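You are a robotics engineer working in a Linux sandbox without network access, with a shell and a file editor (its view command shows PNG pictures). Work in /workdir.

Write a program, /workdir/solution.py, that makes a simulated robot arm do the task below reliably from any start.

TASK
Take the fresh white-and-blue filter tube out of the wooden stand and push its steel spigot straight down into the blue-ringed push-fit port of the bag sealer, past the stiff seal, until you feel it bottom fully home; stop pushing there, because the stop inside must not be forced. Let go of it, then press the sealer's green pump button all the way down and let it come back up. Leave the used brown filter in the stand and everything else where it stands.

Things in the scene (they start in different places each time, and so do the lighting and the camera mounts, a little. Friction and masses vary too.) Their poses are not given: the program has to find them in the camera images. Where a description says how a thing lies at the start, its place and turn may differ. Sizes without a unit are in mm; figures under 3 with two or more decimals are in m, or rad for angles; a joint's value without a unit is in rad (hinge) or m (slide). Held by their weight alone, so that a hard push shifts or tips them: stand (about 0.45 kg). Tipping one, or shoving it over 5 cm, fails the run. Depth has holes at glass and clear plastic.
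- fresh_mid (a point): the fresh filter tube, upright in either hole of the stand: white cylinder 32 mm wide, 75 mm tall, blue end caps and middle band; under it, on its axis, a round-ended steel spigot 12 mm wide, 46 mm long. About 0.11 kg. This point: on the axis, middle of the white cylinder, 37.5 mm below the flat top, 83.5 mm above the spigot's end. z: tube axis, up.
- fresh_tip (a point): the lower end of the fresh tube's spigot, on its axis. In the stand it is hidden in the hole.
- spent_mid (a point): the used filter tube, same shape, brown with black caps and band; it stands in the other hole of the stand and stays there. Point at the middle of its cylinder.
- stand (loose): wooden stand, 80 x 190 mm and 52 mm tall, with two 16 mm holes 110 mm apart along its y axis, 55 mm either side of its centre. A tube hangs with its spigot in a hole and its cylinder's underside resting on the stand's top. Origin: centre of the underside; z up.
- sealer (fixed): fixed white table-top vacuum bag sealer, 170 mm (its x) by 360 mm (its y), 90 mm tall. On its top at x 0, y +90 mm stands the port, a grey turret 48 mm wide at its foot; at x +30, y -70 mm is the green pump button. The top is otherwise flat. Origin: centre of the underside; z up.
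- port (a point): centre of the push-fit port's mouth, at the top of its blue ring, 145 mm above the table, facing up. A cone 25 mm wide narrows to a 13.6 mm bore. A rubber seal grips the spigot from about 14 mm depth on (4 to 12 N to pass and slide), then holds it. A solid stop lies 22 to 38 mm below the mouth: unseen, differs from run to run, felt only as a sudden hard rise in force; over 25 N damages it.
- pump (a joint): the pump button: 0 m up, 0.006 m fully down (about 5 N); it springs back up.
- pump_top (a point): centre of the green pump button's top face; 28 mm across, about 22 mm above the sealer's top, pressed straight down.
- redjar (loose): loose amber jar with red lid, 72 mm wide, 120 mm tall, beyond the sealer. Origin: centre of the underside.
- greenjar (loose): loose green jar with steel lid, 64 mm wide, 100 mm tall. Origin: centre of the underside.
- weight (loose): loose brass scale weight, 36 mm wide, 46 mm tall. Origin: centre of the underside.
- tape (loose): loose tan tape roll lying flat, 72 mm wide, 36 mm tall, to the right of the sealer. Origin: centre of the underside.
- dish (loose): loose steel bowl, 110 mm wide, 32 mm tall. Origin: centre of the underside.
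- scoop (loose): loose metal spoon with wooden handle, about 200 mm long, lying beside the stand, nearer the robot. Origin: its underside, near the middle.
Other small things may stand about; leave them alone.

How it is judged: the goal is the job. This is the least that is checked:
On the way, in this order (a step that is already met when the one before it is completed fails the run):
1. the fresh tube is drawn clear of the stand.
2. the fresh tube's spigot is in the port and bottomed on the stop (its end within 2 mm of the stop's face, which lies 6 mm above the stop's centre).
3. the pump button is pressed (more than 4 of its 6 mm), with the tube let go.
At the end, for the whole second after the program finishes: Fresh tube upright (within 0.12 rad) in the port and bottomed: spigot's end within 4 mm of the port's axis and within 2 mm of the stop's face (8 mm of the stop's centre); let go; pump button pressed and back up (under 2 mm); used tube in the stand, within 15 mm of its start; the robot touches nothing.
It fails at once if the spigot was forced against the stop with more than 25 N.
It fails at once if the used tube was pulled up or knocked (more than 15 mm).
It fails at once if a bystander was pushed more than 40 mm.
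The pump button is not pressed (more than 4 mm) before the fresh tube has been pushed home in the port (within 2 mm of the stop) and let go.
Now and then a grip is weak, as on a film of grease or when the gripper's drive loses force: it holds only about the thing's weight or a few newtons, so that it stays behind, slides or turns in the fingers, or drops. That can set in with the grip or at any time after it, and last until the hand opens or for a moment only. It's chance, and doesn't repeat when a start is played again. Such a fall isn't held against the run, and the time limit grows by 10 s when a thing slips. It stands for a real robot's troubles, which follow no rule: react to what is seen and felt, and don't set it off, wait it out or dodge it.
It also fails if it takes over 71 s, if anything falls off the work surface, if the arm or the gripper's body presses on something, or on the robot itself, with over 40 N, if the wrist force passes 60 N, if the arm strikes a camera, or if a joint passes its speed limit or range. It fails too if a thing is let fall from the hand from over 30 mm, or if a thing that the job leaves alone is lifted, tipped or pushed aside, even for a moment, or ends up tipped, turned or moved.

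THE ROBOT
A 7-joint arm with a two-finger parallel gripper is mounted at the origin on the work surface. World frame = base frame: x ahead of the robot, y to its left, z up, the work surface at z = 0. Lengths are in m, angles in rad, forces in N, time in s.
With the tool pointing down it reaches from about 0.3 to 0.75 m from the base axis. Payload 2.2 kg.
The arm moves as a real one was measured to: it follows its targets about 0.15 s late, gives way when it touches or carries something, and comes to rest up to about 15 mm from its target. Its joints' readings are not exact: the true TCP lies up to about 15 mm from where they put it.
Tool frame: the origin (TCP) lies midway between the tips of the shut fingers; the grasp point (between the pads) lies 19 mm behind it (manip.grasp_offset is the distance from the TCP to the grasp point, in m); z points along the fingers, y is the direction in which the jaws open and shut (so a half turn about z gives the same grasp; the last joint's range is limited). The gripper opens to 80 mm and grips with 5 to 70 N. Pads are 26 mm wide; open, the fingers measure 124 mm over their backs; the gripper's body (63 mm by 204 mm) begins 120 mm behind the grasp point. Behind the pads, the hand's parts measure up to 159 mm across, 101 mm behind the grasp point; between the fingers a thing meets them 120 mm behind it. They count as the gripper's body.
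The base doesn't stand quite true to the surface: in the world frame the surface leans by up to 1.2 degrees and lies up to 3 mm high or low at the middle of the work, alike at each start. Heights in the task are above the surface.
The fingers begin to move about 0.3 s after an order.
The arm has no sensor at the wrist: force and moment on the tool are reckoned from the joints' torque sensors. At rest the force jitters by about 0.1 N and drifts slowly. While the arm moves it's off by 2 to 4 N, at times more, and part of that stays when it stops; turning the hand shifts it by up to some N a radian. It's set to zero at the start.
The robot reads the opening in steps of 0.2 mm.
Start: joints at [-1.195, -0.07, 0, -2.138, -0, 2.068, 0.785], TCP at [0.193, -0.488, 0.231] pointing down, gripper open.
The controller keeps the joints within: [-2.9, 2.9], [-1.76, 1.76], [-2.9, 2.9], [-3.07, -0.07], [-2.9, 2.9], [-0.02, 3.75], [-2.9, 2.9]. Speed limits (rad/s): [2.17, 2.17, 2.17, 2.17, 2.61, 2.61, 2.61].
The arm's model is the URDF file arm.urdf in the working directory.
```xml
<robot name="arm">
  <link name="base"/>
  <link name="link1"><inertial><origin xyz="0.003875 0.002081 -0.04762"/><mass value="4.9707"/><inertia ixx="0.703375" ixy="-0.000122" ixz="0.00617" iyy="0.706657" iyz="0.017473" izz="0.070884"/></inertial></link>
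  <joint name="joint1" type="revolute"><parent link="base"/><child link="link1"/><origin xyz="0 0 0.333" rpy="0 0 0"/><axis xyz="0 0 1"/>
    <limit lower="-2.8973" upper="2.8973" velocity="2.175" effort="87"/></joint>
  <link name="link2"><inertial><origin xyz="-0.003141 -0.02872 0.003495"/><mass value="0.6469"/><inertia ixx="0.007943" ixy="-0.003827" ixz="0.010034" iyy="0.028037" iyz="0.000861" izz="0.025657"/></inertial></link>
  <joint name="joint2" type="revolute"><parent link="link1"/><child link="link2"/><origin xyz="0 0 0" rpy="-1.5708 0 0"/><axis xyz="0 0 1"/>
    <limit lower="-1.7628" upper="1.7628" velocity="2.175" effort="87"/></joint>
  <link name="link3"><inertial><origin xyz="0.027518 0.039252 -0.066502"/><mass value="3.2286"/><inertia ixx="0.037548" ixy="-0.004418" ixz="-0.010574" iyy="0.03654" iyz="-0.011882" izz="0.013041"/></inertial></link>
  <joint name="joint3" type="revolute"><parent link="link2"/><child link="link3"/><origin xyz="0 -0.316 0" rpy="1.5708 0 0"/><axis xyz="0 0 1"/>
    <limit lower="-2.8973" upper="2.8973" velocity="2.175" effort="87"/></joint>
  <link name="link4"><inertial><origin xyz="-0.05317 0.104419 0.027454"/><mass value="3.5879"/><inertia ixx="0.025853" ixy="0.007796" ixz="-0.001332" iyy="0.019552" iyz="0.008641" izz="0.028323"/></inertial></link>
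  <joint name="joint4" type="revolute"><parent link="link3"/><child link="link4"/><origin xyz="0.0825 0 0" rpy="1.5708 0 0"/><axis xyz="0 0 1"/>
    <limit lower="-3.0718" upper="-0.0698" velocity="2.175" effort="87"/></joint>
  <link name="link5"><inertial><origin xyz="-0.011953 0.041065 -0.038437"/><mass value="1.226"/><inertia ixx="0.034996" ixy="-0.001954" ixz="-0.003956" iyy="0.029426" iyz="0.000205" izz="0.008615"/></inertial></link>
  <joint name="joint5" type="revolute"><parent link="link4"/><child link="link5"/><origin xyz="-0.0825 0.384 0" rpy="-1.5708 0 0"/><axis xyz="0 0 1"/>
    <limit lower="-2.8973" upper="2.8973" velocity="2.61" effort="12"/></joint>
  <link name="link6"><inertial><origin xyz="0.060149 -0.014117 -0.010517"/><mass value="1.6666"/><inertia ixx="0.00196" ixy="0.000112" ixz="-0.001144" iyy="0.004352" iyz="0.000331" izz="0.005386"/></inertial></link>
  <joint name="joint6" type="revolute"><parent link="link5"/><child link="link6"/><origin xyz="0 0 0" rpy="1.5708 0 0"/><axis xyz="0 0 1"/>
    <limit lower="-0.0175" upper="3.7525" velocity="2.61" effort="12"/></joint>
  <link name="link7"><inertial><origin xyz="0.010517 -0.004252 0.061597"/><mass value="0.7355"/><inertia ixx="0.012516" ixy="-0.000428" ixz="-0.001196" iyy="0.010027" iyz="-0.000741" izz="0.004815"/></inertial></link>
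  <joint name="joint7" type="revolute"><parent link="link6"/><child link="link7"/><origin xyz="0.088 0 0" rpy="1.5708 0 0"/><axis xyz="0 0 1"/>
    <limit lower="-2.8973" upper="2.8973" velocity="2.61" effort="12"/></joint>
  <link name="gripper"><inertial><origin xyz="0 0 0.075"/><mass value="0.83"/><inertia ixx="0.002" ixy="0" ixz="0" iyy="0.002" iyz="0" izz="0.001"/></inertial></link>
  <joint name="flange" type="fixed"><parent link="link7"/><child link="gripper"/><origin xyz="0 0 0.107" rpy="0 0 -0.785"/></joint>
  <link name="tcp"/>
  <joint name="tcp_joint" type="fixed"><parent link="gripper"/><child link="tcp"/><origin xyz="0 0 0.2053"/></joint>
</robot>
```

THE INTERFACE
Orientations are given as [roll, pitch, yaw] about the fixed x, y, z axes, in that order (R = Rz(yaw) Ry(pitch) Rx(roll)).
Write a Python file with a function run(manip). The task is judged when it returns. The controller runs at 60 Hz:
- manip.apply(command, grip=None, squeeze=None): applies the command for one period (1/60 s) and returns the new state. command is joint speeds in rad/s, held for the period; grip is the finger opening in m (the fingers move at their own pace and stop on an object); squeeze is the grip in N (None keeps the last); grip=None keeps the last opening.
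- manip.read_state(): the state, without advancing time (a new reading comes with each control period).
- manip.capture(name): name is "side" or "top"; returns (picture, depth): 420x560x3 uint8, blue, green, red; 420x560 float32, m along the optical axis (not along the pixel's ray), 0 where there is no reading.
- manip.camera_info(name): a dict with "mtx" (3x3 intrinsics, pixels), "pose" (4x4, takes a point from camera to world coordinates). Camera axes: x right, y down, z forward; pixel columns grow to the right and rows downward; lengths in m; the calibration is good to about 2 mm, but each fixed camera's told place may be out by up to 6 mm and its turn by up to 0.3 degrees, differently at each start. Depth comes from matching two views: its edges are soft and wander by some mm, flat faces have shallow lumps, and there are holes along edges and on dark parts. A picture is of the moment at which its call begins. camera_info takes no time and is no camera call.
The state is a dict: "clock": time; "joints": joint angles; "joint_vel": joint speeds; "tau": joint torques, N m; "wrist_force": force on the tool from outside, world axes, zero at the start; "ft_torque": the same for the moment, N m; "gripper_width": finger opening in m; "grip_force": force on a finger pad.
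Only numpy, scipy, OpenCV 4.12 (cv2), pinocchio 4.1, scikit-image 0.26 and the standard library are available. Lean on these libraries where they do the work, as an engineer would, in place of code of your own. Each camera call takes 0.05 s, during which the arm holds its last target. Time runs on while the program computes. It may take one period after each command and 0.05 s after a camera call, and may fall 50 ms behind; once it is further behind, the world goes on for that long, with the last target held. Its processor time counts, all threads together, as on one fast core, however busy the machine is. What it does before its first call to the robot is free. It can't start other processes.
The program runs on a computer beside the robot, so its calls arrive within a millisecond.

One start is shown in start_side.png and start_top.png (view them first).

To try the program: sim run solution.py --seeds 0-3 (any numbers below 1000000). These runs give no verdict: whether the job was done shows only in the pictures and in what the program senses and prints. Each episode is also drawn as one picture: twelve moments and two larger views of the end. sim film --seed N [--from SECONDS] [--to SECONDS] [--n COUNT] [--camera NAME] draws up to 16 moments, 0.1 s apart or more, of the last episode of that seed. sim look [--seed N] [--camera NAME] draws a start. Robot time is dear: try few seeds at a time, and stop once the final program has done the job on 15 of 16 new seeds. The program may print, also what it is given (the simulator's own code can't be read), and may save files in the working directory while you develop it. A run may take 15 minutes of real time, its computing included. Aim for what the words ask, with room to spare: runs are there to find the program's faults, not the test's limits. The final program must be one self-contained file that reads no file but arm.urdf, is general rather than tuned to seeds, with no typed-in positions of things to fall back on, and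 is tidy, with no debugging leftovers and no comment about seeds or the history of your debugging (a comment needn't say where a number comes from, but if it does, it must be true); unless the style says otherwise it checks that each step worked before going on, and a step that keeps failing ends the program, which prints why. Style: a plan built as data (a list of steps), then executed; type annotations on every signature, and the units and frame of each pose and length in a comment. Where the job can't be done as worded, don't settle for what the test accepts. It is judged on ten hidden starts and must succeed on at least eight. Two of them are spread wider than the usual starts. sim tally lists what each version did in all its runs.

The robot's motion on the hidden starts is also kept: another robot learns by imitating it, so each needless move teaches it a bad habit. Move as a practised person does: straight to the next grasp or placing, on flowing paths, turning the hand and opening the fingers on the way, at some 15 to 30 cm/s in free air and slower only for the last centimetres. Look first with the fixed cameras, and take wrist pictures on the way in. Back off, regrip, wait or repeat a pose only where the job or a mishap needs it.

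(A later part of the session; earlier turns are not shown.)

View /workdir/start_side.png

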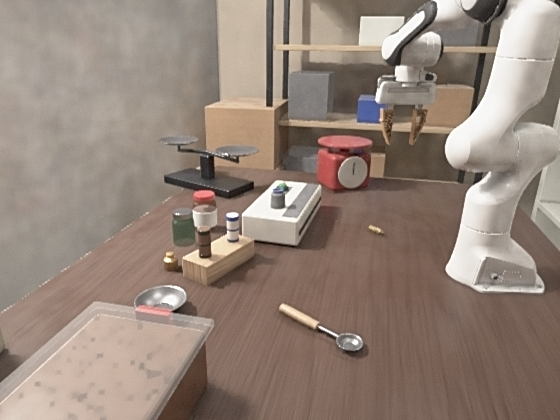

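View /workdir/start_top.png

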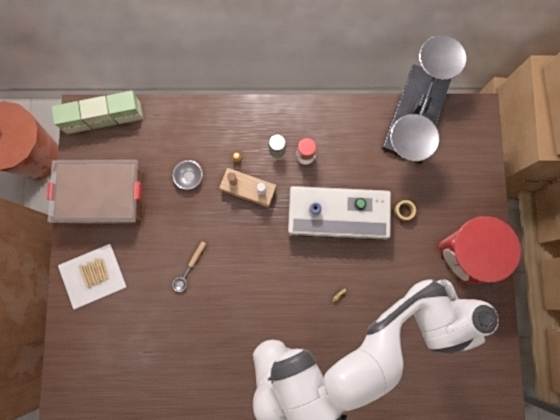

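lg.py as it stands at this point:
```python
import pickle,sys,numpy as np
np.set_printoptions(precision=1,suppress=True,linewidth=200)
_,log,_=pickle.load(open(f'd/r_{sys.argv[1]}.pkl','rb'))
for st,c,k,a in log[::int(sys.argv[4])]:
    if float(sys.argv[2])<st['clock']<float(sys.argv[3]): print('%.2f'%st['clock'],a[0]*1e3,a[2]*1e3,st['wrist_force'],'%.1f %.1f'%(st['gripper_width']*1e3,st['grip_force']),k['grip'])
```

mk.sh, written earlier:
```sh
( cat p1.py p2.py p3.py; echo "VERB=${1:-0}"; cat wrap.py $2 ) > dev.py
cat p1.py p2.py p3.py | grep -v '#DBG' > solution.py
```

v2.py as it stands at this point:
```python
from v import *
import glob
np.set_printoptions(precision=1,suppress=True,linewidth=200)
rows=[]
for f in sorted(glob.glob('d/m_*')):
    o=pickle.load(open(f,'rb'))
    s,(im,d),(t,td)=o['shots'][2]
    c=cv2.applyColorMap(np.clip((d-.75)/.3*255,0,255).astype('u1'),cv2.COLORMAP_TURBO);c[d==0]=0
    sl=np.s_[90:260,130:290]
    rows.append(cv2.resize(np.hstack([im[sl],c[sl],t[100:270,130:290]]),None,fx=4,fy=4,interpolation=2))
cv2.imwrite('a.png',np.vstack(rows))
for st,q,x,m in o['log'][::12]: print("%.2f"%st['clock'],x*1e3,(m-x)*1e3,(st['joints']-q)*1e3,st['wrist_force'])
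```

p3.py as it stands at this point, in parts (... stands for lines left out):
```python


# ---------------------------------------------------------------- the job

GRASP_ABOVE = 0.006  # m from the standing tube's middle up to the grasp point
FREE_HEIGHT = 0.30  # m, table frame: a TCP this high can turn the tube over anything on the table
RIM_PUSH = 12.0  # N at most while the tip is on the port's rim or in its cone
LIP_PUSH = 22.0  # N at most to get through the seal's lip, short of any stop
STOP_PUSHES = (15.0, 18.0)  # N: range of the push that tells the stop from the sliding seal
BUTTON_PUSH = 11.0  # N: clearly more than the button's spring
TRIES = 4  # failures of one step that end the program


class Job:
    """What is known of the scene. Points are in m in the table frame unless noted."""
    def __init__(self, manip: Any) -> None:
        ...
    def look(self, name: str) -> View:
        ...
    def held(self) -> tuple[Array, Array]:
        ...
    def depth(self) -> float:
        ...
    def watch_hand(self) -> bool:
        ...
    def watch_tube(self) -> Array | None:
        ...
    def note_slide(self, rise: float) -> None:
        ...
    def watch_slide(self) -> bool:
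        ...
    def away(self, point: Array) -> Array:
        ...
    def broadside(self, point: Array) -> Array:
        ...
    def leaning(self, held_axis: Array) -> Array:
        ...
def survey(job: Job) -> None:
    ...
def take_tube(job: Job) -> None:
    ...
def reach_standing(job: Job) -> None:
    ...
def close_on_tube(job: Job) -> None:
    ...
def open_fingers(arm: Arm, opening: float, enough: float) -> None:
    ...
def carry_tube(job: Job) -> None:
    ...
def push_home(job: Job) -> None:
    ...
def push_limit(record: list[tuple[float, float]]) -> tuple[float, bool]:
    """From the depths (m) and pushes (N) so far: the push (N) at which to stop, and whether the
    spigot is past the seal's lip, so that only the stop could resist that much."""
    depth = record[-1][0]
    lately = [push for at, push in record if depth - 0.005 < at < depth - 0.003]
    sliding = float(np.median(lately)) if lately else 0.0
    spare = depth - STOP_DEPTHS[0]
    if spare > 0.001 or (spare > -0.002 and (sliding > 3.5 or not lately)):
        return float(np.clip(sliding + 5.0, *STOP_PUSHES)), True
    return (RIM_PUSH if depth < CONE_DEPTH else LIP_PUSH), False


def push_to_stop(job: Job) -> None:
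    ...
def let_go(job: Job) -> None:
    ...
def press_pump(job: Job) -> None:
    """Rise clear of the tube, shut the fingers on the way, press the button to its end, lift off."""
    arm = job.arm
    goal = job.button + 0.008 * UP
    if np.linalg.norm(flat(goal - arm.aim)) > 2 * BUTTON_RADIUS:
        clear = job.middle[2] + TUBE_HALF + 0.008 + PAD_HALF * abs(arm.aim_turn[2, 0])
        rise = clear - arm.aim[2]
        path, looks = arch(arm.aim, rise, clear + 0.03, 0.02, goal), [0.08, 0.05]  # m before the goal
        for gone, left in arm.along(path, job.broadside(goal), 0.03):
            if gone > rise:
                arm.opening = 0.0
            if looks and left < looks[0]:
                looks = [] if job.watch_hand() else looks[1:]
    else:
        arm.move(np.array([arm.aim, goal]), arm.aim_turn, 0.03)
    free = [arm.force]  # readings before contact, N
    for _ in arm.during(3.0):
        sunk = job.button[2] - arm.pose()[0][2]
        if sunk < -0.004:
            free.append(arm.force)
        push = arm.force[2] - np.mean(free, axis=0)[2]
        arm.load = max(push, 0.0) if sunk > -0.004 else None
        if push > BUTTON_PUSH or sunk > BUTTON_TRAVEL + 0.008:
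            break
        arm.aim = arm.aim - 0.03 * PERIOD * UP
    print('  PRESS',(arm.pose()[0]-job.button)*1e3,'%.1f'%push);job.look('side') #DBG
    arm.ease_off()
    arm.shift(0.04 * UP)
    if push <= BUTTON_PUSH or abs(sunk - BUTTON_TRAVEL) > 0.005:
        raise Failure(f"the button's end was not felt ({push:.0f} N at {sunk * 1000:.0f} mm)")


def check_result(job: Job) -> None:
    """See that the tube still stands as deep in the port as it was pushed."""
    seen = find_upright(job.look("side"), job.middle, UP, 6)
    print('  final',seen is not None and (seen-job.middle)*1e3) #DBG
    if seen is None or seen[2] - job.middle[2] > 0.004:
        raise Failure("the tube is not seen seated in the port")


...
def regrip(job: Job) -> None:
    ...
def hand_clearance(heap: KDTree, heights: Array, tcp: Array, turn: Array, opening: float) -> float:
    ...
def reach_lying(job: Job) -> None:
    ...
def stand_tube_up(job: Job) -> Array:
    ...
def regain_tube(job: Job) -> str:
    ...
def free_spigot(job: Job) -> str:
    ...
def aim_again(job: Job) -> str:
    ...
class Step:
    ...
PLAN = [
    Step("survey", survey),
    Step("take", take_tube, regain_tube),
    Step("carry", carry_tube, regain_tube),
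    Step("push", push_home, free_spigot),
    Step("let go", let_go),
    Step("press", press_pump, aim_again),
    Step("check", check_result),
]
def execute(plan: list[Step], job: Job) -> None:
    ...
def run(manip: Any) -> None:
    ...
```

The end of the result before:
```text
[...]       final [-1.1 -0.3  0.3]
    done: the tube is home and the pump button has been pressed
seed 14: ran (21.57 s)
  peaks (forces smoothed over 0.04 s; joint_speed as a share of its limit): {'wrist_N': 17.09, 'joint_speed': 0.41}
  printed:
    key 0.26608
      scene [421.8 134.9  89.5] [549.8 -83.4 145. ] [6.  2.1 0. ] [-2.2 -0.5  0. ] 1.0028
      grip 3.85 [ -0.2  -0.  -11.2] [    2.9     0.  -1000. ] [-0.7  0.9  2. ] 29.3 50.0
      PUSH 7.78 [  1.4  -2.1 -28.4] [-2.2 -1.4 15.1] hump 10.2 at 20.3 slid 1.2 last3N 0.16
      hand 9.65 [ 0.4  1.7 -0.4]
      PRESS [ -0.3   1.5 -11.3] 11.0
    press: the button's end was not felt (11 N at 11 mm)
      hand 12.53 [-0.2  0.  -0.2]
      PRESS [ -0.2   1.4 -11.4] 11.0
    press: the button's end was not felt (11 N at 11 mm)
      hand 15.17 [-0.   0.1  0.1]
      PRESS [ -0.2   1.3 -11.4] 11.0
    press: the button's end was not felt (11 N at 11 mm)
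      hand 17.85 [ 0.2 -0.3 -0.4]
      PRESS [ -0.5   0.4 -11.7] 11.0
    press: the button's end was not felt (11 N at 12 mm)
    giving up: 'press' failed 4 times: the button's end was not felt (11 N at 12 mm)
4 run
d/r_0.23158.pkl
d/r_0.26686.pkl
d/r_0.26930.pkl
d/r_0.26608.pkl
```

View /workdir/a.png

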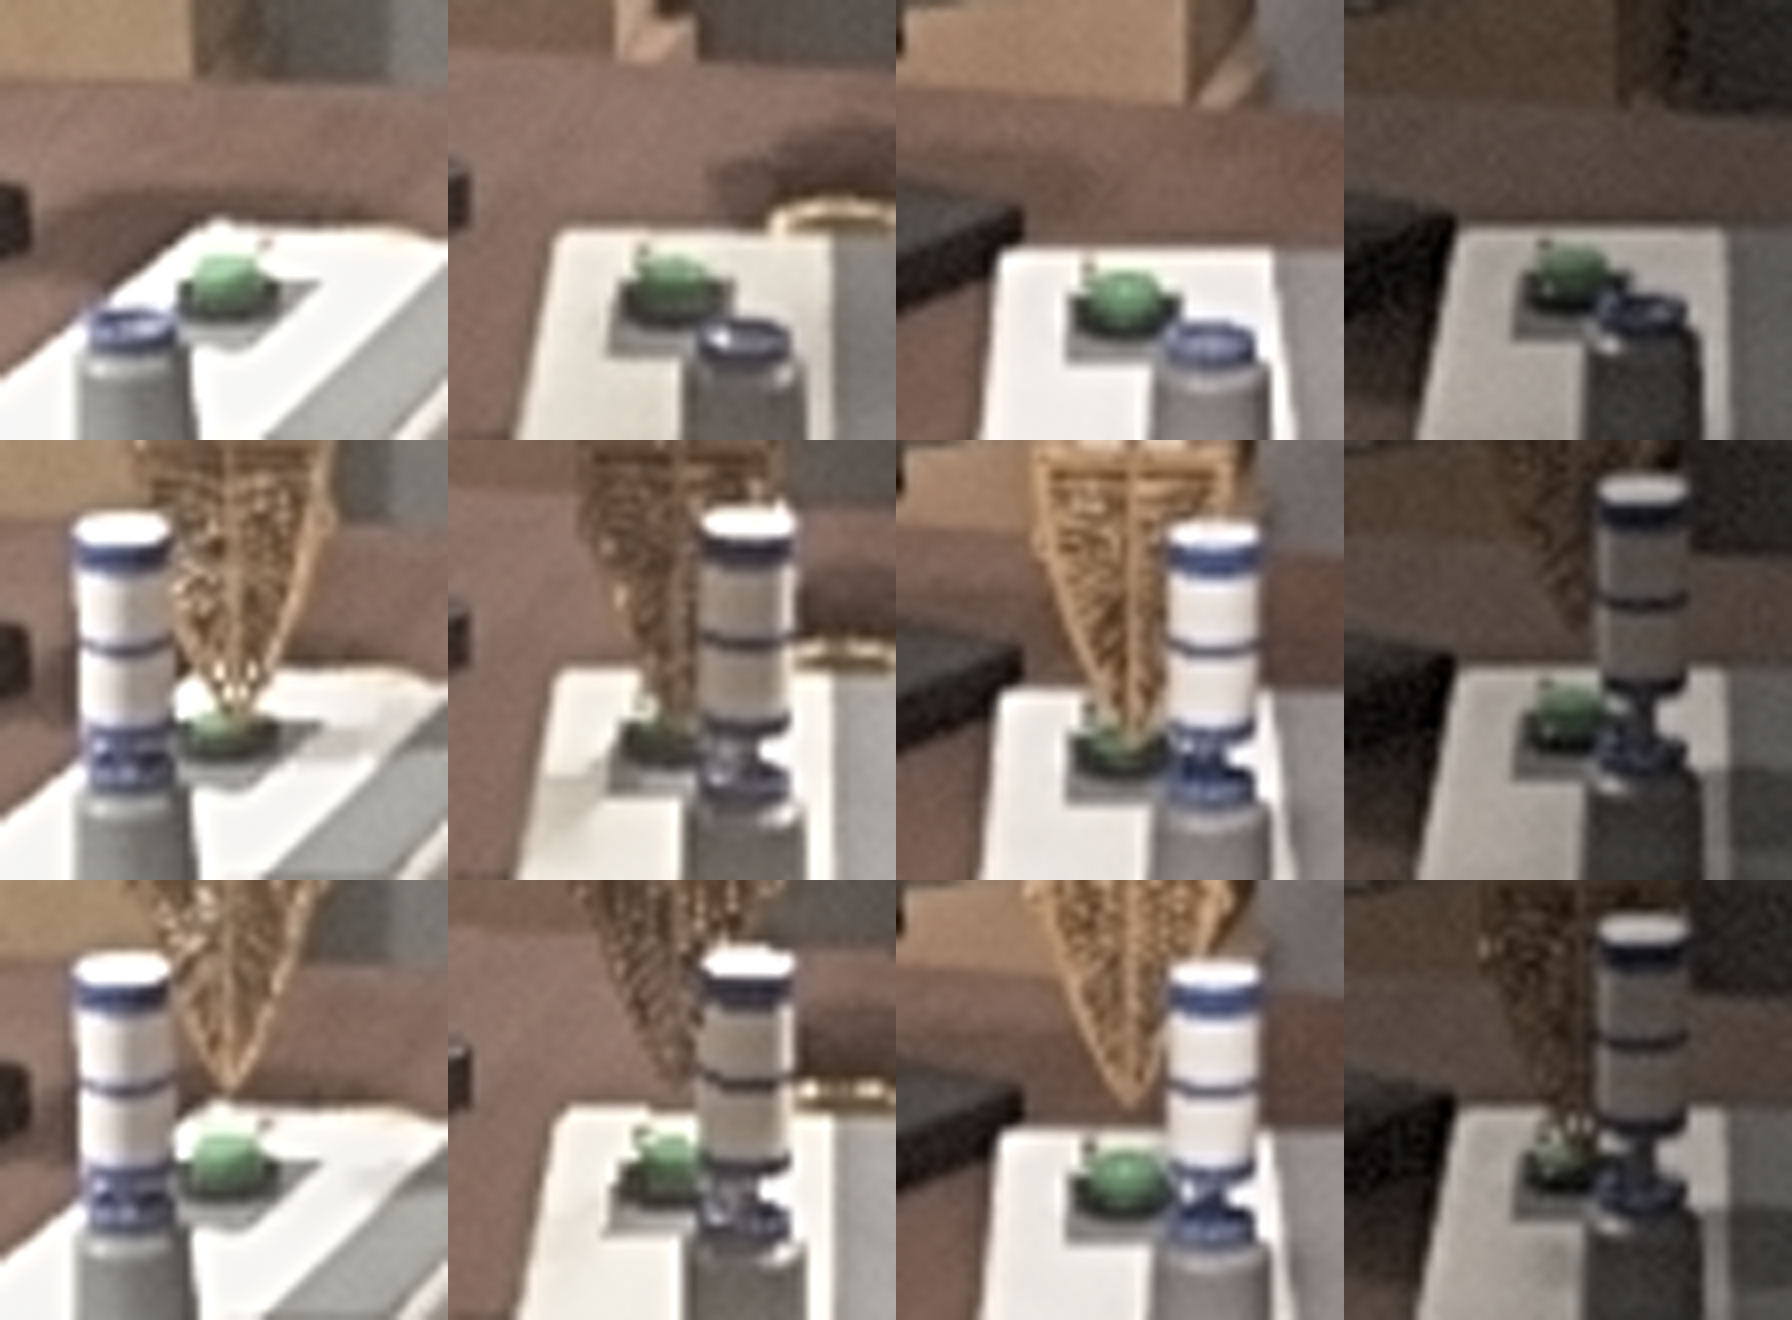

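```bash
cd /workdir; python3 - <<'E'
s=open('t4.py').read();s=s[:s.index('for k,p')]+'''
import glob
for f in sorted(glob.glob('d/r_*')):
    m=M(f[4:-4]);L=[l for l in m.log if l[0]['gripper_width']<.003]
    if not L: continue
    z=np.array([l[3][2][2] for l in L])*1e3;g=np.array([l[0]['grip_force'] for l in L]);i=z[:200].argmin();j=np.where(g[:i]<.3)[0]
    print(f,'closed at %.0f contact %.1f end %.1f travel %.1f g %.1f freeg %.2f'%(z[0],z[j[-1]],z[i],z[j[-1]]-z[i],g.max(),g[:j[-1]].max()),end=' ');survey(Job(m))
'''
open('t5.py','w').write(s)
E
python3 t5.py; python3 lg.py 0.26608 6.3 7.9 4
```

```text
d/r_0.23158.pkl closed at 200 contact 112.3 end 102.1 travel 10.3 g 7.5 freeg 0.00 dz 1.4
d/r_0.23604.pkl closed at 201 contact 111.9 end 103.7 travel 8.2 g 6.1 freeg 0.00 dz 1.9
d/r_0.24202.pkl closed at 192 contact 115.0 end 106.6 travel 8.4 g 6.0 freeg 0.00 dz 2.0
d/r_0.24481.pkl closed at 194 contact 114.2 end 105.8 travel 8.4 g 7.0 freeg 0.00 dz 2.1
d/r_0.24536.pkl closed at 198 contact 114.8 end 106.4 travel 8.3 g 7.4 freeg 0.00 dz 0.9
d/r_0.24643.pkl closed at 207 contact 115.8 end 107.3 travel 8.5 g 7.8 freeg 0.00 dz 1.6
d/r_0.25224.pkl closed at 143 contact 118.8 end 108.7 travel 10.1 g 10.3 freeg 0.87 dz 1.8
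d/r_0.25447.pkl closed at 201 contact 112.5 end 104.3 travel 8.2 g 6.5 freeg 0.00 dz 0.9
d/r_0.25947.pkl closed at 143 contact 116.0 end 106.2 travel 9.9 g 6.7 freeg 0.00 dz 2.4
d/r_0.26608.pkl closed at 197 contact 109.2 end 100.5 travel 8.7 g 7.3 freeg 0.00 dz 0.8
d/r_0.26686.pkl closed at 196 contact 113.0 end 104.5 travel 8.5 g 6.0 freeg 0.00 dz 0.8
d/r_0.26930.pkl closed at 193 contact 112.8 end 104.5 travel 8.3 g 6.5 freeg 0.00 dz 1.1
d/r_0.27186.pkl closed at 196 contact 114.1 end 105.4 travel 8.8 g 7.0 freeg 0.00 dz 1.6
d/r_0.27200.pkl closed at 196 contact 113.0 end 104.5 travel 8.5 g 7.0 freeg 0.00 dz 1.3
6.32 [549.9 -83.6 204.8] [549.1 -83.4 210.2] [-0.7  0.9  0.2] 29.3 50.0 0.0
6.38 [549.9 -83.6 202.8] [549.2 -83.4 207.9] [-1.7 -1.4 -1.4] 29.3 50.0 0.0
6.45 [549.9 -83.6 200.8] [549.8 -83.7 206.3] [-0.3 -1.8 -0.5] 29.3 50.0 0.0
6.52 [549.9 -83.6 198.8] [550.7 -84.4 205.2] [ 0.1 -2.3 -0.7] 29.3 50.0 0.0
6.58 [549.9 -83.6 196.8] [551.4 -84.7 204. ] [-0.5 -3.2  1.1] 29.3 50.0 0.0
6.65 [549.9 -83.7 194.8] [551.1 -85.  202.6] [-0.5 -1.2  1.2] 29.3 50.0 0.0
6.77 [549.9 -83.7 191.3] [550.9 -85.5 199.7] [-0.4 -0.9  2.8] 29.3 50.0 0.0
6.83 [549.9 -83.7 189.3] [551.  -85.8 198.9] [-1.  -3.1  2.6] 29.3 50.0 0.0
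6.90 [549.9 -83.7 187.3] [551.  -85.9 198.3] [-2.2 -3.   5.4] 29.3 50.0 0.0
6.97 [549.9 -83.9 185.3] [550.9 -85.9 198. ] [-2.2 -3.2  7.6] 29.3 50.0 0.0
7.03 [549.8 -84.1 183.4] [550.9 -85.9 197.7] [-2.1 -3.1  8.2] 29.3 50.0 0.0
7.10 [549.6 -84.3 181.7] [550.8 -86.  197.5] [-2.  -3.   7.7] 29.3 50.0 0.0
7.17 [549.6 -84.5 180. ] [550.7 -86.  196.9] [-0.9 -2.8  9.8] 29.3 50.0 0.0
7.28 [549.5 -84.9 177.3] [550.6 -86.  193.9] [ 1.2 -1.3  7. ] 29.3 50.0 0.0
7.35 [549.5 -84.9 175.6] [550.8 -86.  191.4] [ 0.6 -2.   6.9] 29.3 50.0 0.0
7.47 [549.5 -84.9 172.6] [551.1 -86.1 187.9] [-2.  -1.5  9.4] 29.3 50.0 0.0
7.53 [549.5 -84.9 171.1] [551.1 -86.1 187.9] [-1.9 -1.3 11.2] 29.3 50.0 0.0
7.60 [549.5 -84.9 169.7] [551.  -86.1 187.8] [-1.8 -1.3 12.1] 29.3 50.0 0.0
7.67 [549.5 -84.9 168.4] [551.  -86.1 187.8] [-1.7 -1.5 12.9] 29.3 50.0 0.0
7.73 [549.4 -84.9 167.2] [551.  -86.1 187.7] [-1.7 -1.5 13.9] 29.3 50.0 0.0
7.80 [549.4 -84.9 166.3] [550.9 -86.  187.7] [-1.9 -1.7 15. ] 29.3 50.0 0.0
7.87 [549.9 -85.3 173.4] [550.9 -86.  187.6] [-1.8 -1.6 16. ] 29.3 50.0 0.0
```

```bash
cd /workdir; python3 - <<'E'
s=open('p3.py').read()
a=s.index("    sliding = float(np.median");b=s.index("    return (RIM_PUSH")
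s=s[:a]+'''    beyond = depth - STOP_DEPTHS[0]  # the shallowest stop
    if lately:
        sliding = float(np.median(lately))
        if beyond > (-0.0005 if sliding > 3.5 else 0.002):
            return float(np.clip(sliding + 5.0, *STOP_PUSHES)), True
    elif beyond > -0.0025:  # the push began this deep, after a fresh grip
        return STOP_PUSHES[1], True
'''+s[b:]
s=s.replace("LIP_PUSH = 22.0","LIP_PUSH = 20.5").replace("(15.0, 18.0)","(15.0, 17.5)")
a=s.index("    free = [arm.force]  # readings before contact, N\n    for _ in arm.during(3.0)");b=s.index("def check_result")
s=s[:a]+'''    free = [arm.force[2]]  # readings before contact, N
    touched = goal[2]  # height at which the pads first felt the button, m
    for _ in arm.during(3.0):
        height = arm.pose()[0][2]
        if arm.state["grip_force"] < 0.3 and arm.force[2] - np.mean(free) < 3.0:
            free.append(arm.force[2])
            touched = height
        push = arm.force[2] - np.mean(free)
        arm.load = max(push, 0.0) if height < touched else None
        if push > BUTTON_PUSH:
            break
        arm.aim = arm.aim - 0.03 * PERIOD * UP
    print('  PRESS',(arm.pose()[0]-job.button)*1e3,'%.1f travel %.1f'%(push,(touched-height)*1e3)) #DBG
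    arm.ease_off()
    arm.shift(0.04 * UP)
    travel = touched - height
    if push <= BUTTON_PUSH or not 0.9 * BUTTON_TRAVEL < travel < 2.5 * BUTTON_TRAVEL:
        raise Failure(f"the button's stroke was not felt ({push:.0f} N after {travel * 1000:.0f} mm)")


'''+s[b:]
open('p3.py','w').write(s)
E
sh mk.sh 1 inj.py; echo "MODE='drop';ARG=.3" >> dev.py;  sim run dev.py --seeds 15-17
```

```text
seed 15: ran (1.5 s)
  peaks (forces smoothed over 0.04 s; joint_speed as a share of its limit): {'wrist_N': 0.05, 'joint_speed': 0.0}
  printed:
    key 0.24242
    survey: the sealer's port and button are not in sight
    survey: the sealer's port and button are not in sight
    survey: the sealer's port and button are not in sight
    survey: the sealer's port and button are not in sight
    giving up: 'survey' failed 4 times: the sealer's port and button are not in sight
seed 16: ran (24.18 s, 2.52 s of it while the program computed)
  peaks (forces smoothed over 0.04 s; joint_speed as a share of its limit): {'wrist_N': 3.35, 'joint_speed': 0.42}
  printed:
    key 0.24588
      scene [664.6 208.5  89.5] [560.2 -89.3 145. ] [7.9 0.2 0. ] [1.7 0.4 0. ] 1.0030
      hand 2.92 [  3.6  -7.2 -10.5]
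      hand 3.08 [0.1 0.1 0.4]
      hand 3.27 [ 0.6  1.5 -1. ]
      grip 4.48 [ -0.   -0.  -11.4] [    2.1     0.  -1000. ] [-0.5 -1.5  0.8] 29.3 49.9
      tube 4.83 [ -2.1  -0.9 -12.3] 30.4 8.6
    carry: the tube slipped on its way out of the stand
      hand 6.15 [-1.8 -1.6 -0.9]
      grip 7.80 [  0.1  -0.  -11.8] [   -0.7     0.  -1000. ] [-0.3 -1.2  1.1] 27.9 50.0
      tube 8.15 [0.1 0.1 0.7] 27.9 50.0
      INJECT 8.87
      tube 8.90 [3.1 1.1 2.1] 27.9 50.0
      tube 9.17 [-0.5 -0.1  0.3] 27.9 50.0
      LOW likeness 0.70
      tube 9.38 False 39.4 0.0
      LOW likeness 0.70
      tube 9.58 False 37.8 0.0
    carry: the tube is not seen upright in the fingers
      LOW likeness 0.71
      lying 14.35 (array([774.8,  -1.4,  16. ]), array([ 40.7, -91.4,   0. ]))
      lying 15.02 (array([774.9,  -1.4,  16. ]), array([ 40.7, -91.4,   0. ]))
      option 0.8 1.0 -0.080 [None, None, array([-0.5,  0.4, -0. , -1.4,  0.6,  1.3,  1.7])]
      option 0.8 -1.0 -0.080 [None, None, array([-0.5,  0.4,  0. , -1.4,  0.6,  1.3, -1.5])]
      option 0.65 1.0 -0.083 [None, None, array([-0.5,  0.5,  0. , -1.3,  0.7,  1.2,  1.7])]
      option 0.65 -1.0 -0.083 [None, None, array([-0.5,  0.5, -0. , -1.3,  0.7,  1.2, -1.5])]
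      option 0.5 1.0 -0.088 [None, None, array([-0.6,  0.6,  0. , -1.3,  0.8,  1.1,  1.7])]
      option 0.5 -1.0 -0.088 [None, None, array([-0.6,  0.6,  0. , -1.3,  0.8,  1.1, -1.5])]
      option 0.35 1.0 -0.091 [None, None, array([-0.6,  0.7,  0. , -1.2,  0.9,  1. ,  1.7])]
      option 0.35 -1.0 -0.091 [None, None, array([-0.6,  0.7,  0. , -1.2,  0.9,  1. , -1.5])]
      option 0.2 1.0 -0.095 [None, array([-0. ,  1.1, -0. , -0.9,  0.2,  1.9, -1.3]), array([-0.6,  0.8,  0. , -1.1,  1. ,  0.9,  1.7])]
      option 0.2 -1.0 -0.095 [None, array([-0. ,  1.1, -0. , -0.9,  0.2,  1.9,  1.8]), array([-0.6,  0.8,  0. , -1.1,  1. ,  0.9, -1.4])]
      option 0.05 1.0 -0.099 [None, array([ 0. ,  1. ,  0. , -1.1,  0.1,  2.1, -1.2]), array([-0.6,  0.9, -0. , -1.1,  1.1,  0.9,  1.7])]
      option 0.05 -1.0 -0.099 [None, array([ 0. ,  1. , -0. , -1.1,  0.1,  2.1,  1.9]), array([-0.6,  0.9,  0. , -1.1,  1.1,  0.9, -1.4])]
    take: the fallen tube lies where the hand can't take it safely
      LOW likeness 0.70
      lying 16.99 (array([774.8,  -1.4,  16. ]), array([ 40.7, -91.4,   0. ]))
      lying 17.60 (array([774.9,  -1.4,  16. ]), array([ 40.7, -91.4,   0. ]))
      option 0.8 1.0 -0.074 [None, None, array([-0.5,  0.4, -0. , -1.4,  0.6,  1.3,  1.7])]
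      option 0.8 -1.0 -0.074 [None, None, array([-0.5,  0.4,  0. , -1.4,  0.6,  1.3, -1.5])]
      option 0.65 1.0 -0.077 [None, None, array([-0.5,  0.5,  0. , -1.3,  0.7,  1.2,  1.7])]
      option 0.65 -1.0 -0.077 [None, None, array([-0.5,  0.5, -0. , -1.3,  0.7,  1.2, -1.5])]
      option 0.5 1.0 -0.080 [None, None, array([-0.6,  0.6,  0. , -1.3,  0.8,  1.1,  1.7])]
      option 0.5 -1.0 -0.080 [None, None, array([-0.6,  0.6,  0. , -1.3,  0.8,  1.1, -1.5])]
      option 0.35 1.0 -0.091 [None, None, array([-0.6,  0.7,  0. , -1.2,  0.9,  1. ,  1.7])]
      option 0.35 -1.0 -0.091 [None, None, array([-0.6,  0.7,  0. , -1.2,  0.9,  1. , -1.5])]
      option 0.2 1.0 -0.095 [None, array([-0. ,  1.1, -0. , -0.9,  0.2,  1.9, -1.3]), array([-0.6,  0.8,  0. , -1.1,  1. ,  0.9,  1.7])]
      option 0.2 -1.0 -0.095 [None, array([-0. ,  1.1,  0. , -0.9,  0.2,  1.9,  1.8]), array([-0.6,  0.8,  0. , -1.1,  1. ,  0.9, -1.4])]
      option 0.05 1.0 -0.099 [None, array([ 0. ,  1. , -0. , -1.1,  0.1,  2.1, -1.2]), array([-0.6,  0.9, -0. , -1.1,  1.1,  0.9,  1.7])]
      option 0.05 -1.0 -0.099 [None, array([ 0. ,  1. ,  0. , -1.1,  0.1,  2.1,  1.9]), array([-0.6,  0.9,  0. , -1.1,  1.1,  0.9, -1.4])]
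    take: the fallen tube lies where the hand can't take it safely
      LOW likeness 0.70
      lying 19.43 (array([774.8,  -1.4,  16. ]), array([ 40.7, -91.4,   0. ]))
      lying 20.03 (array([774.9,  -1.4,  16. ]), array([ 40.7, -91.4,   0. ]))
      option 0.8 1.0 -0.068 [None, None, array([-0.5,  0.4, -0. , -1.4,  0.6,  1.3,  1.7])]
      option 0.8 -1.0 -0.068 [None, None, array([-0.5,  0.4,  0. , -1.4,  0.6,  1.3, -1.5])]
      option 0.65 1.0 -0.071 [None, None, array([-0.5,  0.5,  0. , -1.3,  0.7,  1.2,  1.7])]
      option 0.65 -1.0 -0.071 [None, None, array([-0.5,  0.5, -0. , -1.3,  0.7,  1.2, -1.5])]
      option 0.5 1.0 -0.081 [None, None, array([-0.6,  0.6,  0. , -1.3,  0.8,  1.1,  1.7])]
      option 0.5 -1.0 -0.081 [None, None, array([-0.6,  0.6,  0. , -1.3,  0.8,  1.1, -1.5])]
      option 0.35 1.0 -0.085 [None, None, array([-0.6,  0.7,  0. , -1.2,  0.9,  1. ,  1.7])]
      option 0.35 -1.0 -0.085 [None, None, array([-0.6,  0.7,  0. , -1.2,  0.9,  1. , -1.5])]
      option 0.2 1.0 -0.089 [None, array([-0. ,  1.1,  0. , -0.9,  0.2,  1.9, -1.3]), array([-0.6,  0.8,  0. , -1.1,  1. ,  0.9,  1.7])]
      option 0.2 -1.0 -0.089 [None, array([-0. ,  1.1,  0. , -0.9,  0.2,  1.9,  1.8]), array([-0.6,  0.8,  0. , -1.1,  1. ,  0.9, -1.4])]
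      option 0.05 1.0 -0.092 [None, array([ 0. ,  1. ,  0. , -1.1,  0.1,  2.1, -1.2]), array([-0.6,  0.9, -0. , -1.1,  1.1,  0.9,  1.7])]
      option 0.05 -1.0 -0.092 [None, array([ 0. ,  1. ,  0. , -1.1,  0.1,  2.1,  1.9]), array([-0.6,  0.9,  0. , -1.1,  1.1,  0.9, -1.4])]
    take: the fallen tube lies where the hand can't take it safely
      LOW likeness 0.70
      lying 21.87 (array([774.9,  -1.4,  16. ]), array([ 40.7, -91.4,   0. ]))
      lying 22.47 (array([774.9,  -1.4,  16. ]), array([ 40.7, -91.4,   0. ]))
      option 0.8 1.0 -0.084 [None, None, array([-0.5,  0.4, -0. , -1.4,  0.6,  1.3,  1.7])]
      option 0.8 -1.0 -0.084 [None, None, array([-0.5,  0.4,  0. , -1.4,  0.6,  1.3, -1.5])]
      option 0.65 1.0 -0.087 [None, None, array([-0.5,  0.5,  0. , -1.3,  0.7,  1.2,  1.7])]
      option 0.65 -1.0 -0.087 [None, None, array([-0.5,  0.5, -0. , -1.3,  0.7,  1.2, -1.5])]
      option 0.5 1.0 -0.090 [None, None, array([-0.6,  0.6,  0. , -1.3,  0.8,  1.1,  1.7])]
      option 0.5 -1.0 -0.090 [None, None, array([-0.6,  0.6,  0. , -1.3,  0.8,  1.1, -1.5])]
      option 0.35 1.0 -0.094 [None, None, array([-0.6,  0.7,  0. , -1.2,  0.9,  1. ,  1.7])]
      option 0.35 -1.0 -0.094 [None, None, array([-0.6,  0.7,  0. , -1.2,  0.9,  1. , -1.5])]
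      option 0.2 1.0 -0.098 [None, array([-0. ,  1.1, -0. , -0.9,  0.2,  1.9, -1.3]), array([-0.6,  0.8,  0. , -1.1,  1. ,  0.9,  1.7])]
      option 0.2 -1.0 -0.098 [None, array([-0. ,  1.1, -0. , -0.9,  0.2,  1.9,  1.8]), array([-0.6,  0.8,  0. , -1.1,  1. ,  0.9, -1.4])]
      option 0.05 1.0 -0.102 [None, array([ 0. ,  1. ,  0. , -1.1,  0.1,  2.1, -1.2]), array([-0.6,  0.9, -0. , -1.1,  1.1,  0.9,  1.7])]
      option 0.05 -1.0 -0.102 [None, array([ 0. ,  1. , -0. , -1.1,  0.1,  2.1,  1.9]), array([-0.6,  0.9,  0. , -1.1,  1.1,  0.9, -1.4])]
    take: the fallen tube lies where the hand can't take it safely
    giving up: 'take' failed 4 times: the fallen tube lies where the hand can't take it safely
seed 17: ran (40.38 s, 2.34 s of it while the program computed)
  peaks (forces smoothed over 0.04 s; joint_speed as a share of its limit): {'wrist_N': 13.3, 'joint_speed': 0.43}
  printed:
    key 0.27286
      scene [550.9 371.8  89.5] [ 575.7 -107.7  145. ] [  8.6 -10.6   0. ] [1.1 0.3 0. ] 1.0009
      hand 3.20 [-1.2 -1.5 -5.7]
      hand 3.37 [-0.3 -0.2 -0.6]
      hand 3.55 [-0.2  0.6 -0.4]
      grip 4.78 [ -0.4  -0.  -11.5] [    2.8     0.  -1000. ] [-0.3 -0.3  2.9] 29.3 49.9
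      tube 5.13 [-1.8 -0.7 -1. ] 29.3 49.9
      INJECT 6.02
      tube 6.40 [ 1.6  0.5 -2.3] 34.1 0.0
      LOW likeness 0.71
      tube 6.67 [ 13.3   3.8 -12.3] 39.6 0.0
      LOW likeness 0.70
      tube 6.90 False 19.3 0.0
    carry: the tube is no longer in the fingers
      LOW likeness 0.70
      lying 11.27 (array([679.8, 125.6,  16. ]), array([ 91.4, -40.7,   0. ]))
      lying 11.88 (array([679.9, 125.5,  16. ]), array([ 91.4, -40.7,   0. ]))
      option 0.8 1.0 -0.014 [None, None, array([-0.5,  0.5,  0. , -1.2,  0.6,  1.2,  1.7])]
      option 0.8 -1.0 -0.014 [None, None, array([-0.5,  0.5,  0. , -1.2,  0.6,  1.2, -1.5])]
      option 0.65 1.0 -0.013 [None, None, array([-0.5,  0.6, -0. , -1.1,  0.7,  1.1,  1.7])]
      option 0.65 -1.0 -0.013 [None, None, array([-0.5,  0.6,  0. , -1.1,  0.7,  1.1, -1.5])]
      option 0.5 1.0 -0.012 [None, array([ 0.1,  1.2,  0. , -0.7,  0.2,  1.4, -1.9]), array([-0.6,  0.8, -0. , -1. ,  0.8,  1. ,  1.7])]
      option 0.5 -1.0 -0.012 [None, array([ 0.1,  1.2,  0. , -0.7,  0.2,  1.4,  1.3]), array([-0.6,  0.8,  0. , -1. ,  0.8,  1. , -1.4])]
      option 0.35 1.0 -0.011 [None, array([ 0.1,  0.9,  0. , -1.2,  0.2,  1.8, -1.9]), array([-0.6,  0.9, -0. , -0.9,  0.9,  0.9,  1.8])]
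      option 0.35 -1.0 -0.011 [None, array([ 0.1,  0.9, -0. , -1.2,  0.2,  1.8,  1.3]), array([-0.6,  0.9, -0. , -0.9,  0.9,  0.9, -1.4])]
      option 0.2 1.0 -0.008 [array([ 0.1,  0.7,  0. , -0.8,  0.1,  1.3, -1.8]), array([ 0.1,  0.8,  0. , -1.5,  0.1,  2. , -1.9]), array([-0.6,  1. ,  0. , -0.8,  1. ,  0.8,  1.8])]
      option 0.2 -1.0 -0.008 [array([ 0.1,  0.7, -0. , -0.8,  0.1,  1.3,  1.4]), array([ 0.1,  0.8,  0. , -1.5,  0.1,  2. ,  1.3]), array([-0.6,  1. , -0. , -0.8,  1. ,  0.8, -1.3])]
      option 0.05 1.0 0.110 [array([ 0.2,  0.4, -0. , -1.2,  0. ,  1.6, -1.8]), array([ 0.2,  0.6,  0. , -1.7,  0. ,  2.3, -1.8]), array([-0.7,  1.1,  0. , -0.8,  1.2,  0.7,  1.9])]
      option 0.05 -1.0 0.110 [array([ 0.2,  0.4,  0. , -1.2,  0. ,  1.6,  1.4]), array([ 0.2,  0.6, -0. , -1.7,  0. ,  2.3,  1.4]), array([-0.7,  1.1,  0. , -0.8,  1.2,  0.7, -1.3])]
      touch [  0.1  -0.2 -14.2]
    take: the fingers did not get down beside the fallen tube
      LOW likeness 0.70
      lying 25.56 (array([679.9, 125.6,  16. ]), array([ 91.4, -40.7,   0. ]))
      lying 26.16 (array([679.9, 125.6,  16. ]), array([ 91.4, -40.7,   0. ]))
      option 0.8 1.0 -0.020 [None, None, array([-0.5,  0.5,  0. , -1.2,  0.6,  1.2,  1.7])]
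      option 0.8 -1.0 -0.020 [None, None, array([-0.5,  0.5,  0. , -1.2,  0.6,  1.2, -1.5])]
      option 0.65 1.0 -0.018 [None, None, array([-0.5,  0.6, -0. , -1.1,  0.7,  1.1,  1.7])]
      option 0.65 -1.0 -0.018 [None, None, array([-0.5,  0.6,  0. , -1.1,  0.7,  1.1, -1.5])]
      option 0.5 1.0 -0.017 [None, array([ 0.1,  1.2,  0. , -0.7,  0.2,  1.4, -1.9]), array([-0.6,  0.8, -0. , -1. ,  0.8,  1. ,  1.7])]
      option 0.5 -1.0 -0.017 [None, array([ 0.1,  1.2,  0. , -0.7,  0.2,  1.4,  1.3]), array([-0.6,  0.8,  0. , -1. ,  0.8,  1. , -1.4])]
      option 0.35 1.0 -0.016 [None, array([ 0.1,  0.9,  0. , -1.2,  0.2,  1.8, -1.9]), array([-0.6,  0.9, -0. , -0.9,  0.9,  0.9,  1.8])]
      option 0.35 -1.0 -0.016 [None, array([ 0.1,  0.9,  0. , -1.2,  0.2,  1.8,  1.3]), array([-0.6,  0.9, -0. , -0.9,  0.9,  0.9, -1.4])]
      option 0.2 1.0 -0.023 [array([ 0.1,  0.7, -0. , -0.8,  0.1,  1.3, -1.8]), array([ 0.1,  0.8,  0. , -1.5,  0.1,  2. , -1.9]), array([-0.6,  1. ,  0. , -0.8,  1. ,  0.8,  1.8])]
      option 0.2 -1.0 -0.023 [array([ 0.1,  0.7, -0. , -0.8,  0.1,  1.3,  1.4]), array([ 0.1,  0.8, -0. , -1.5,  0.1,  2. ,  1.3]), array([-0.6,  1. , -0. , -0.8,  1. ,  0.8, -1.3])]
      option 0.05 1.0 -0.023 [array([ 0.2,  0.4,  0. , -1.2,  0. ,  1.6, -1.8]), array([ 0.2,  0.6,  0. , -1.7,  0. ,  2.3, -1.8]), array([-0.7,  1.1,  0. , -0.8,  1.2,  0.7,  1.9])]
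      option 0.05 -1.0 -0.023 [array([ 0.2,  0.4, -0. , -1.2,  0. ,  1.6,  1.4]), array([ 0.2,  0.6,  0. , -1.7,  0. ,  2.3,  1.4]), array([-0.7,  1.1,  0. , -0.8,  1.2,  0.7, -1.3])]
    take: the fallen tube lies where the hand can't take it safely
      LOW likeness 0.70
      lying 28.20 (array([679.8, 125.6,  16. ]), array([ 91.4, -40.7,   0. ]))
      lying 28.81 (array([679.9, 125.6,  16. ]), array([ 91.4, -40.7,   0. ]))
      option 0.8 1.0 -0.023 [None, None, array([-0.5,  0.5,  0. , -1.2,  0.6,  1.2,  1.7])]
      option 0.8 -1.0 -0.023 [None, None, array([-0.5,  0.5,  0. , -1.2,  0.6,  1.2, -1.5])]
      option 0.65 1.0 -0.017 [None, None, array([-0.5,  0.6, -0. , -1.1,  0.7,  1.1,  1.7])]
      option 0.65 -1.0 -0.017 [None, None, array([-0.5,  0.6,  0. , -1.1,  0.7,  1.1, -1.5])]
      option 0.5 1.0 -0.016 [None, array([ 0.1,  1.2,  0. , -0.7,  0.2,  1.4, -1.9]), array([-0.6,  0.8, -0. , -1. ,  0.8,  1. ,  1.7])]
      option 0.5 -1.0 -0.016 [None, array([ 0.1,  1.2, -0. , -0.7,  0.2,  1.4,  1.3]), array([-0.6,  0.8,  0. , -1. ,  0.8,  1. , -1.4])]
      option 0.35 1.0 -0.015 [None, array([ 0.1,  0.9,  0. , -1.2,  0.2,  1.8, -1.9]), array([-0.6,  0.9, -0. , -0.9,  0.9,  0.9,  1.8])]
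      option 0.35 -1.0 -0.015 [None, array([ 0.1,  0.9, -0. , -1.2,  0.2,  1.8,  1.3]), array([-0.6,  0.9, -0. , -0.9,  0.9,  0.9, -1.4])]
      option 0.2 1.0 -0.014 [array([ 0.1,  0.7,  0. , -0.8,  0.1,  1.3, -1.8]), array([ 0.1,  0.8,  0. , -1.5,  0.1,  2. , -1.9]), array([-0.6,  1. ,  0. , -0.8,  1. ,  0.8,  1.8])]
      option 0.2 -1.0 -0.014 [array([ 0.1,  0.7, -0. , -0.8,  0.1,  1.3,  1.4]), array([ 0.1,  0.8, -0. , -1.5,  0.1,  2. ,  1.3]), array([-0.6,  1. , -0. , -0.8,  1. ,  0.8, -1.3])]
      option 0.05 1.0 -0.008 [array([ 0.2,  0.4, -0. , -1.2,  0. ,  1.6, -1.8]), array([ 0.2,  0.6,  0. , -1.7,  0. ,  2.3, -1.8]), array([-0.7,  1.1,  0. , -0.8,  1.2,  0.7,  1.9])]
      option 0.05 -1.0 -0.008 [array([ 0.2,  0.4,  0. , -1.2,  0. ,  1.6,  1.4]), array([ 0.2,  0.6, -0. , -1.7,  0. ,  2.3,  1.4]), array([-0.7,  1.1,  0. , -0.8,  1.2,  0.7, -1.3])]
    take: the fallen tube lies where the hand can't take it safely
      LOW likeness 0.70
      lying 30.84 (array([679.9, 125.6,  16. ]), array([ 91.4, -40.7,   0. ]))
      lying 31.45 (array([679.9, 125.6,  16. ]), array([ 91.4, -40.7,   0. ]))
      option 0.8 1.0 -0.023 [None, None, array([-0.5,  0.5,  0. , -1.2,  0.6,  1.2,  1.7])]
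      option 0.8 -1.0 -0.023 [None, None, array([-0.5,  0.5,  0. , -1.2,  0.6,  1.2, -1.5])]
      option 0.65 1.0 -0.016 [None, None, array([-0.5,  0.6, -0. , -1.1,  0.7,  1.1,  1.7])]
      option 0.65 -1.0 -0.016 [None, None, array([-0.5,  0.6,  0. , -1.1,  0.7,  1.1, -1.5])]
      option 0.5 1.0 -0.014 [None, array([ 0.1,  1.2,  0. , -0.7,  0.2,  1.4, -1.9]), array([-0.6,  0.8, -0. , -1. ,  0.8,  1. ,  1.7])]
      option 0.5 -1.0 -0.014 [None, array([ 0.1,  1.2,  0. , -0.7,  0.2,  1.4,  1.3]), array([-0.6,  0.8,  0. , -1. ,  0.8,  1. , -1.4])]
      option 0.35 1.0 -0.014 [None, array([ 0.1,  0.9,  0. , -1.2,  0.2,  1.8, -1.9]), array([-0.6,  0.9, -0. , -0.9,  0.9,  0.9,  1.8])]
      option 0.35 -1.0 -0.014 [None, array([ 0.1,  0.9,  0. , -1.2,  0.2,  1.8,  1.3]), array([-0.6,  0.9, -0. , -0.9,  0.9,  0.9, -1.4])]
      option 0.2 1.0 -0.012 [array([ 0.1,  0.7,  0. , -0.8,  0.1,  1.3, -1.8]), array([ 0.1,  0.8,  0. , -1.5,  0.1,  2. , -1.9]), array([-0.6,  1. ,  0. , -0.8,  1. ,  0.8,  1.8])]
      option 0.2 -1.0 -0.012 [array([ 0.1,  0.7, -0. , -0.8,  0.1,  1.3,  1.4]), array([ 0.1,  0.8, -0. , -1.5,  0.1,  2. ,  1.3]), array([-0.6,  1. , -0. , -0.8,  1. ,  0.8, -1.3])]
      option 0.05 1.0 0.111 [array([ 0.2,  0.4,  0. , -1.2,  0. ,  1.6, -1.8]), array([ 0.2,  0.6, -0. , -1.7,  0. ,  2.3, -1.8]), array([-0.7,  1.1,  0. , -0.8,  1.2,  0.7,  1.9])]
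      option 0.05 -1.0 0.111 [array([ 0.2,  0.4,  0. , -1.2,  0. ,  1.6,  1.4]), array([ 0.2,  0.6,  0. , -1.7,  0. ,  2.3,  1.4]), array([-0.7,  1.1,  0. , -0.8,  1.2,  0.7, -1.3])]
      touch [  0.1  -0.2 -14.4]
    take: the fingers did not get down beside the fallen tube
    giving up: 'take' failed 4 times: the fingers did not get down beside the fallen tube
seed 16 drawn, picture: /workdir/pics/film_38_16.png
seed 17 drawn, picture: /workdir/pics/film_38_17.png
3 run
```

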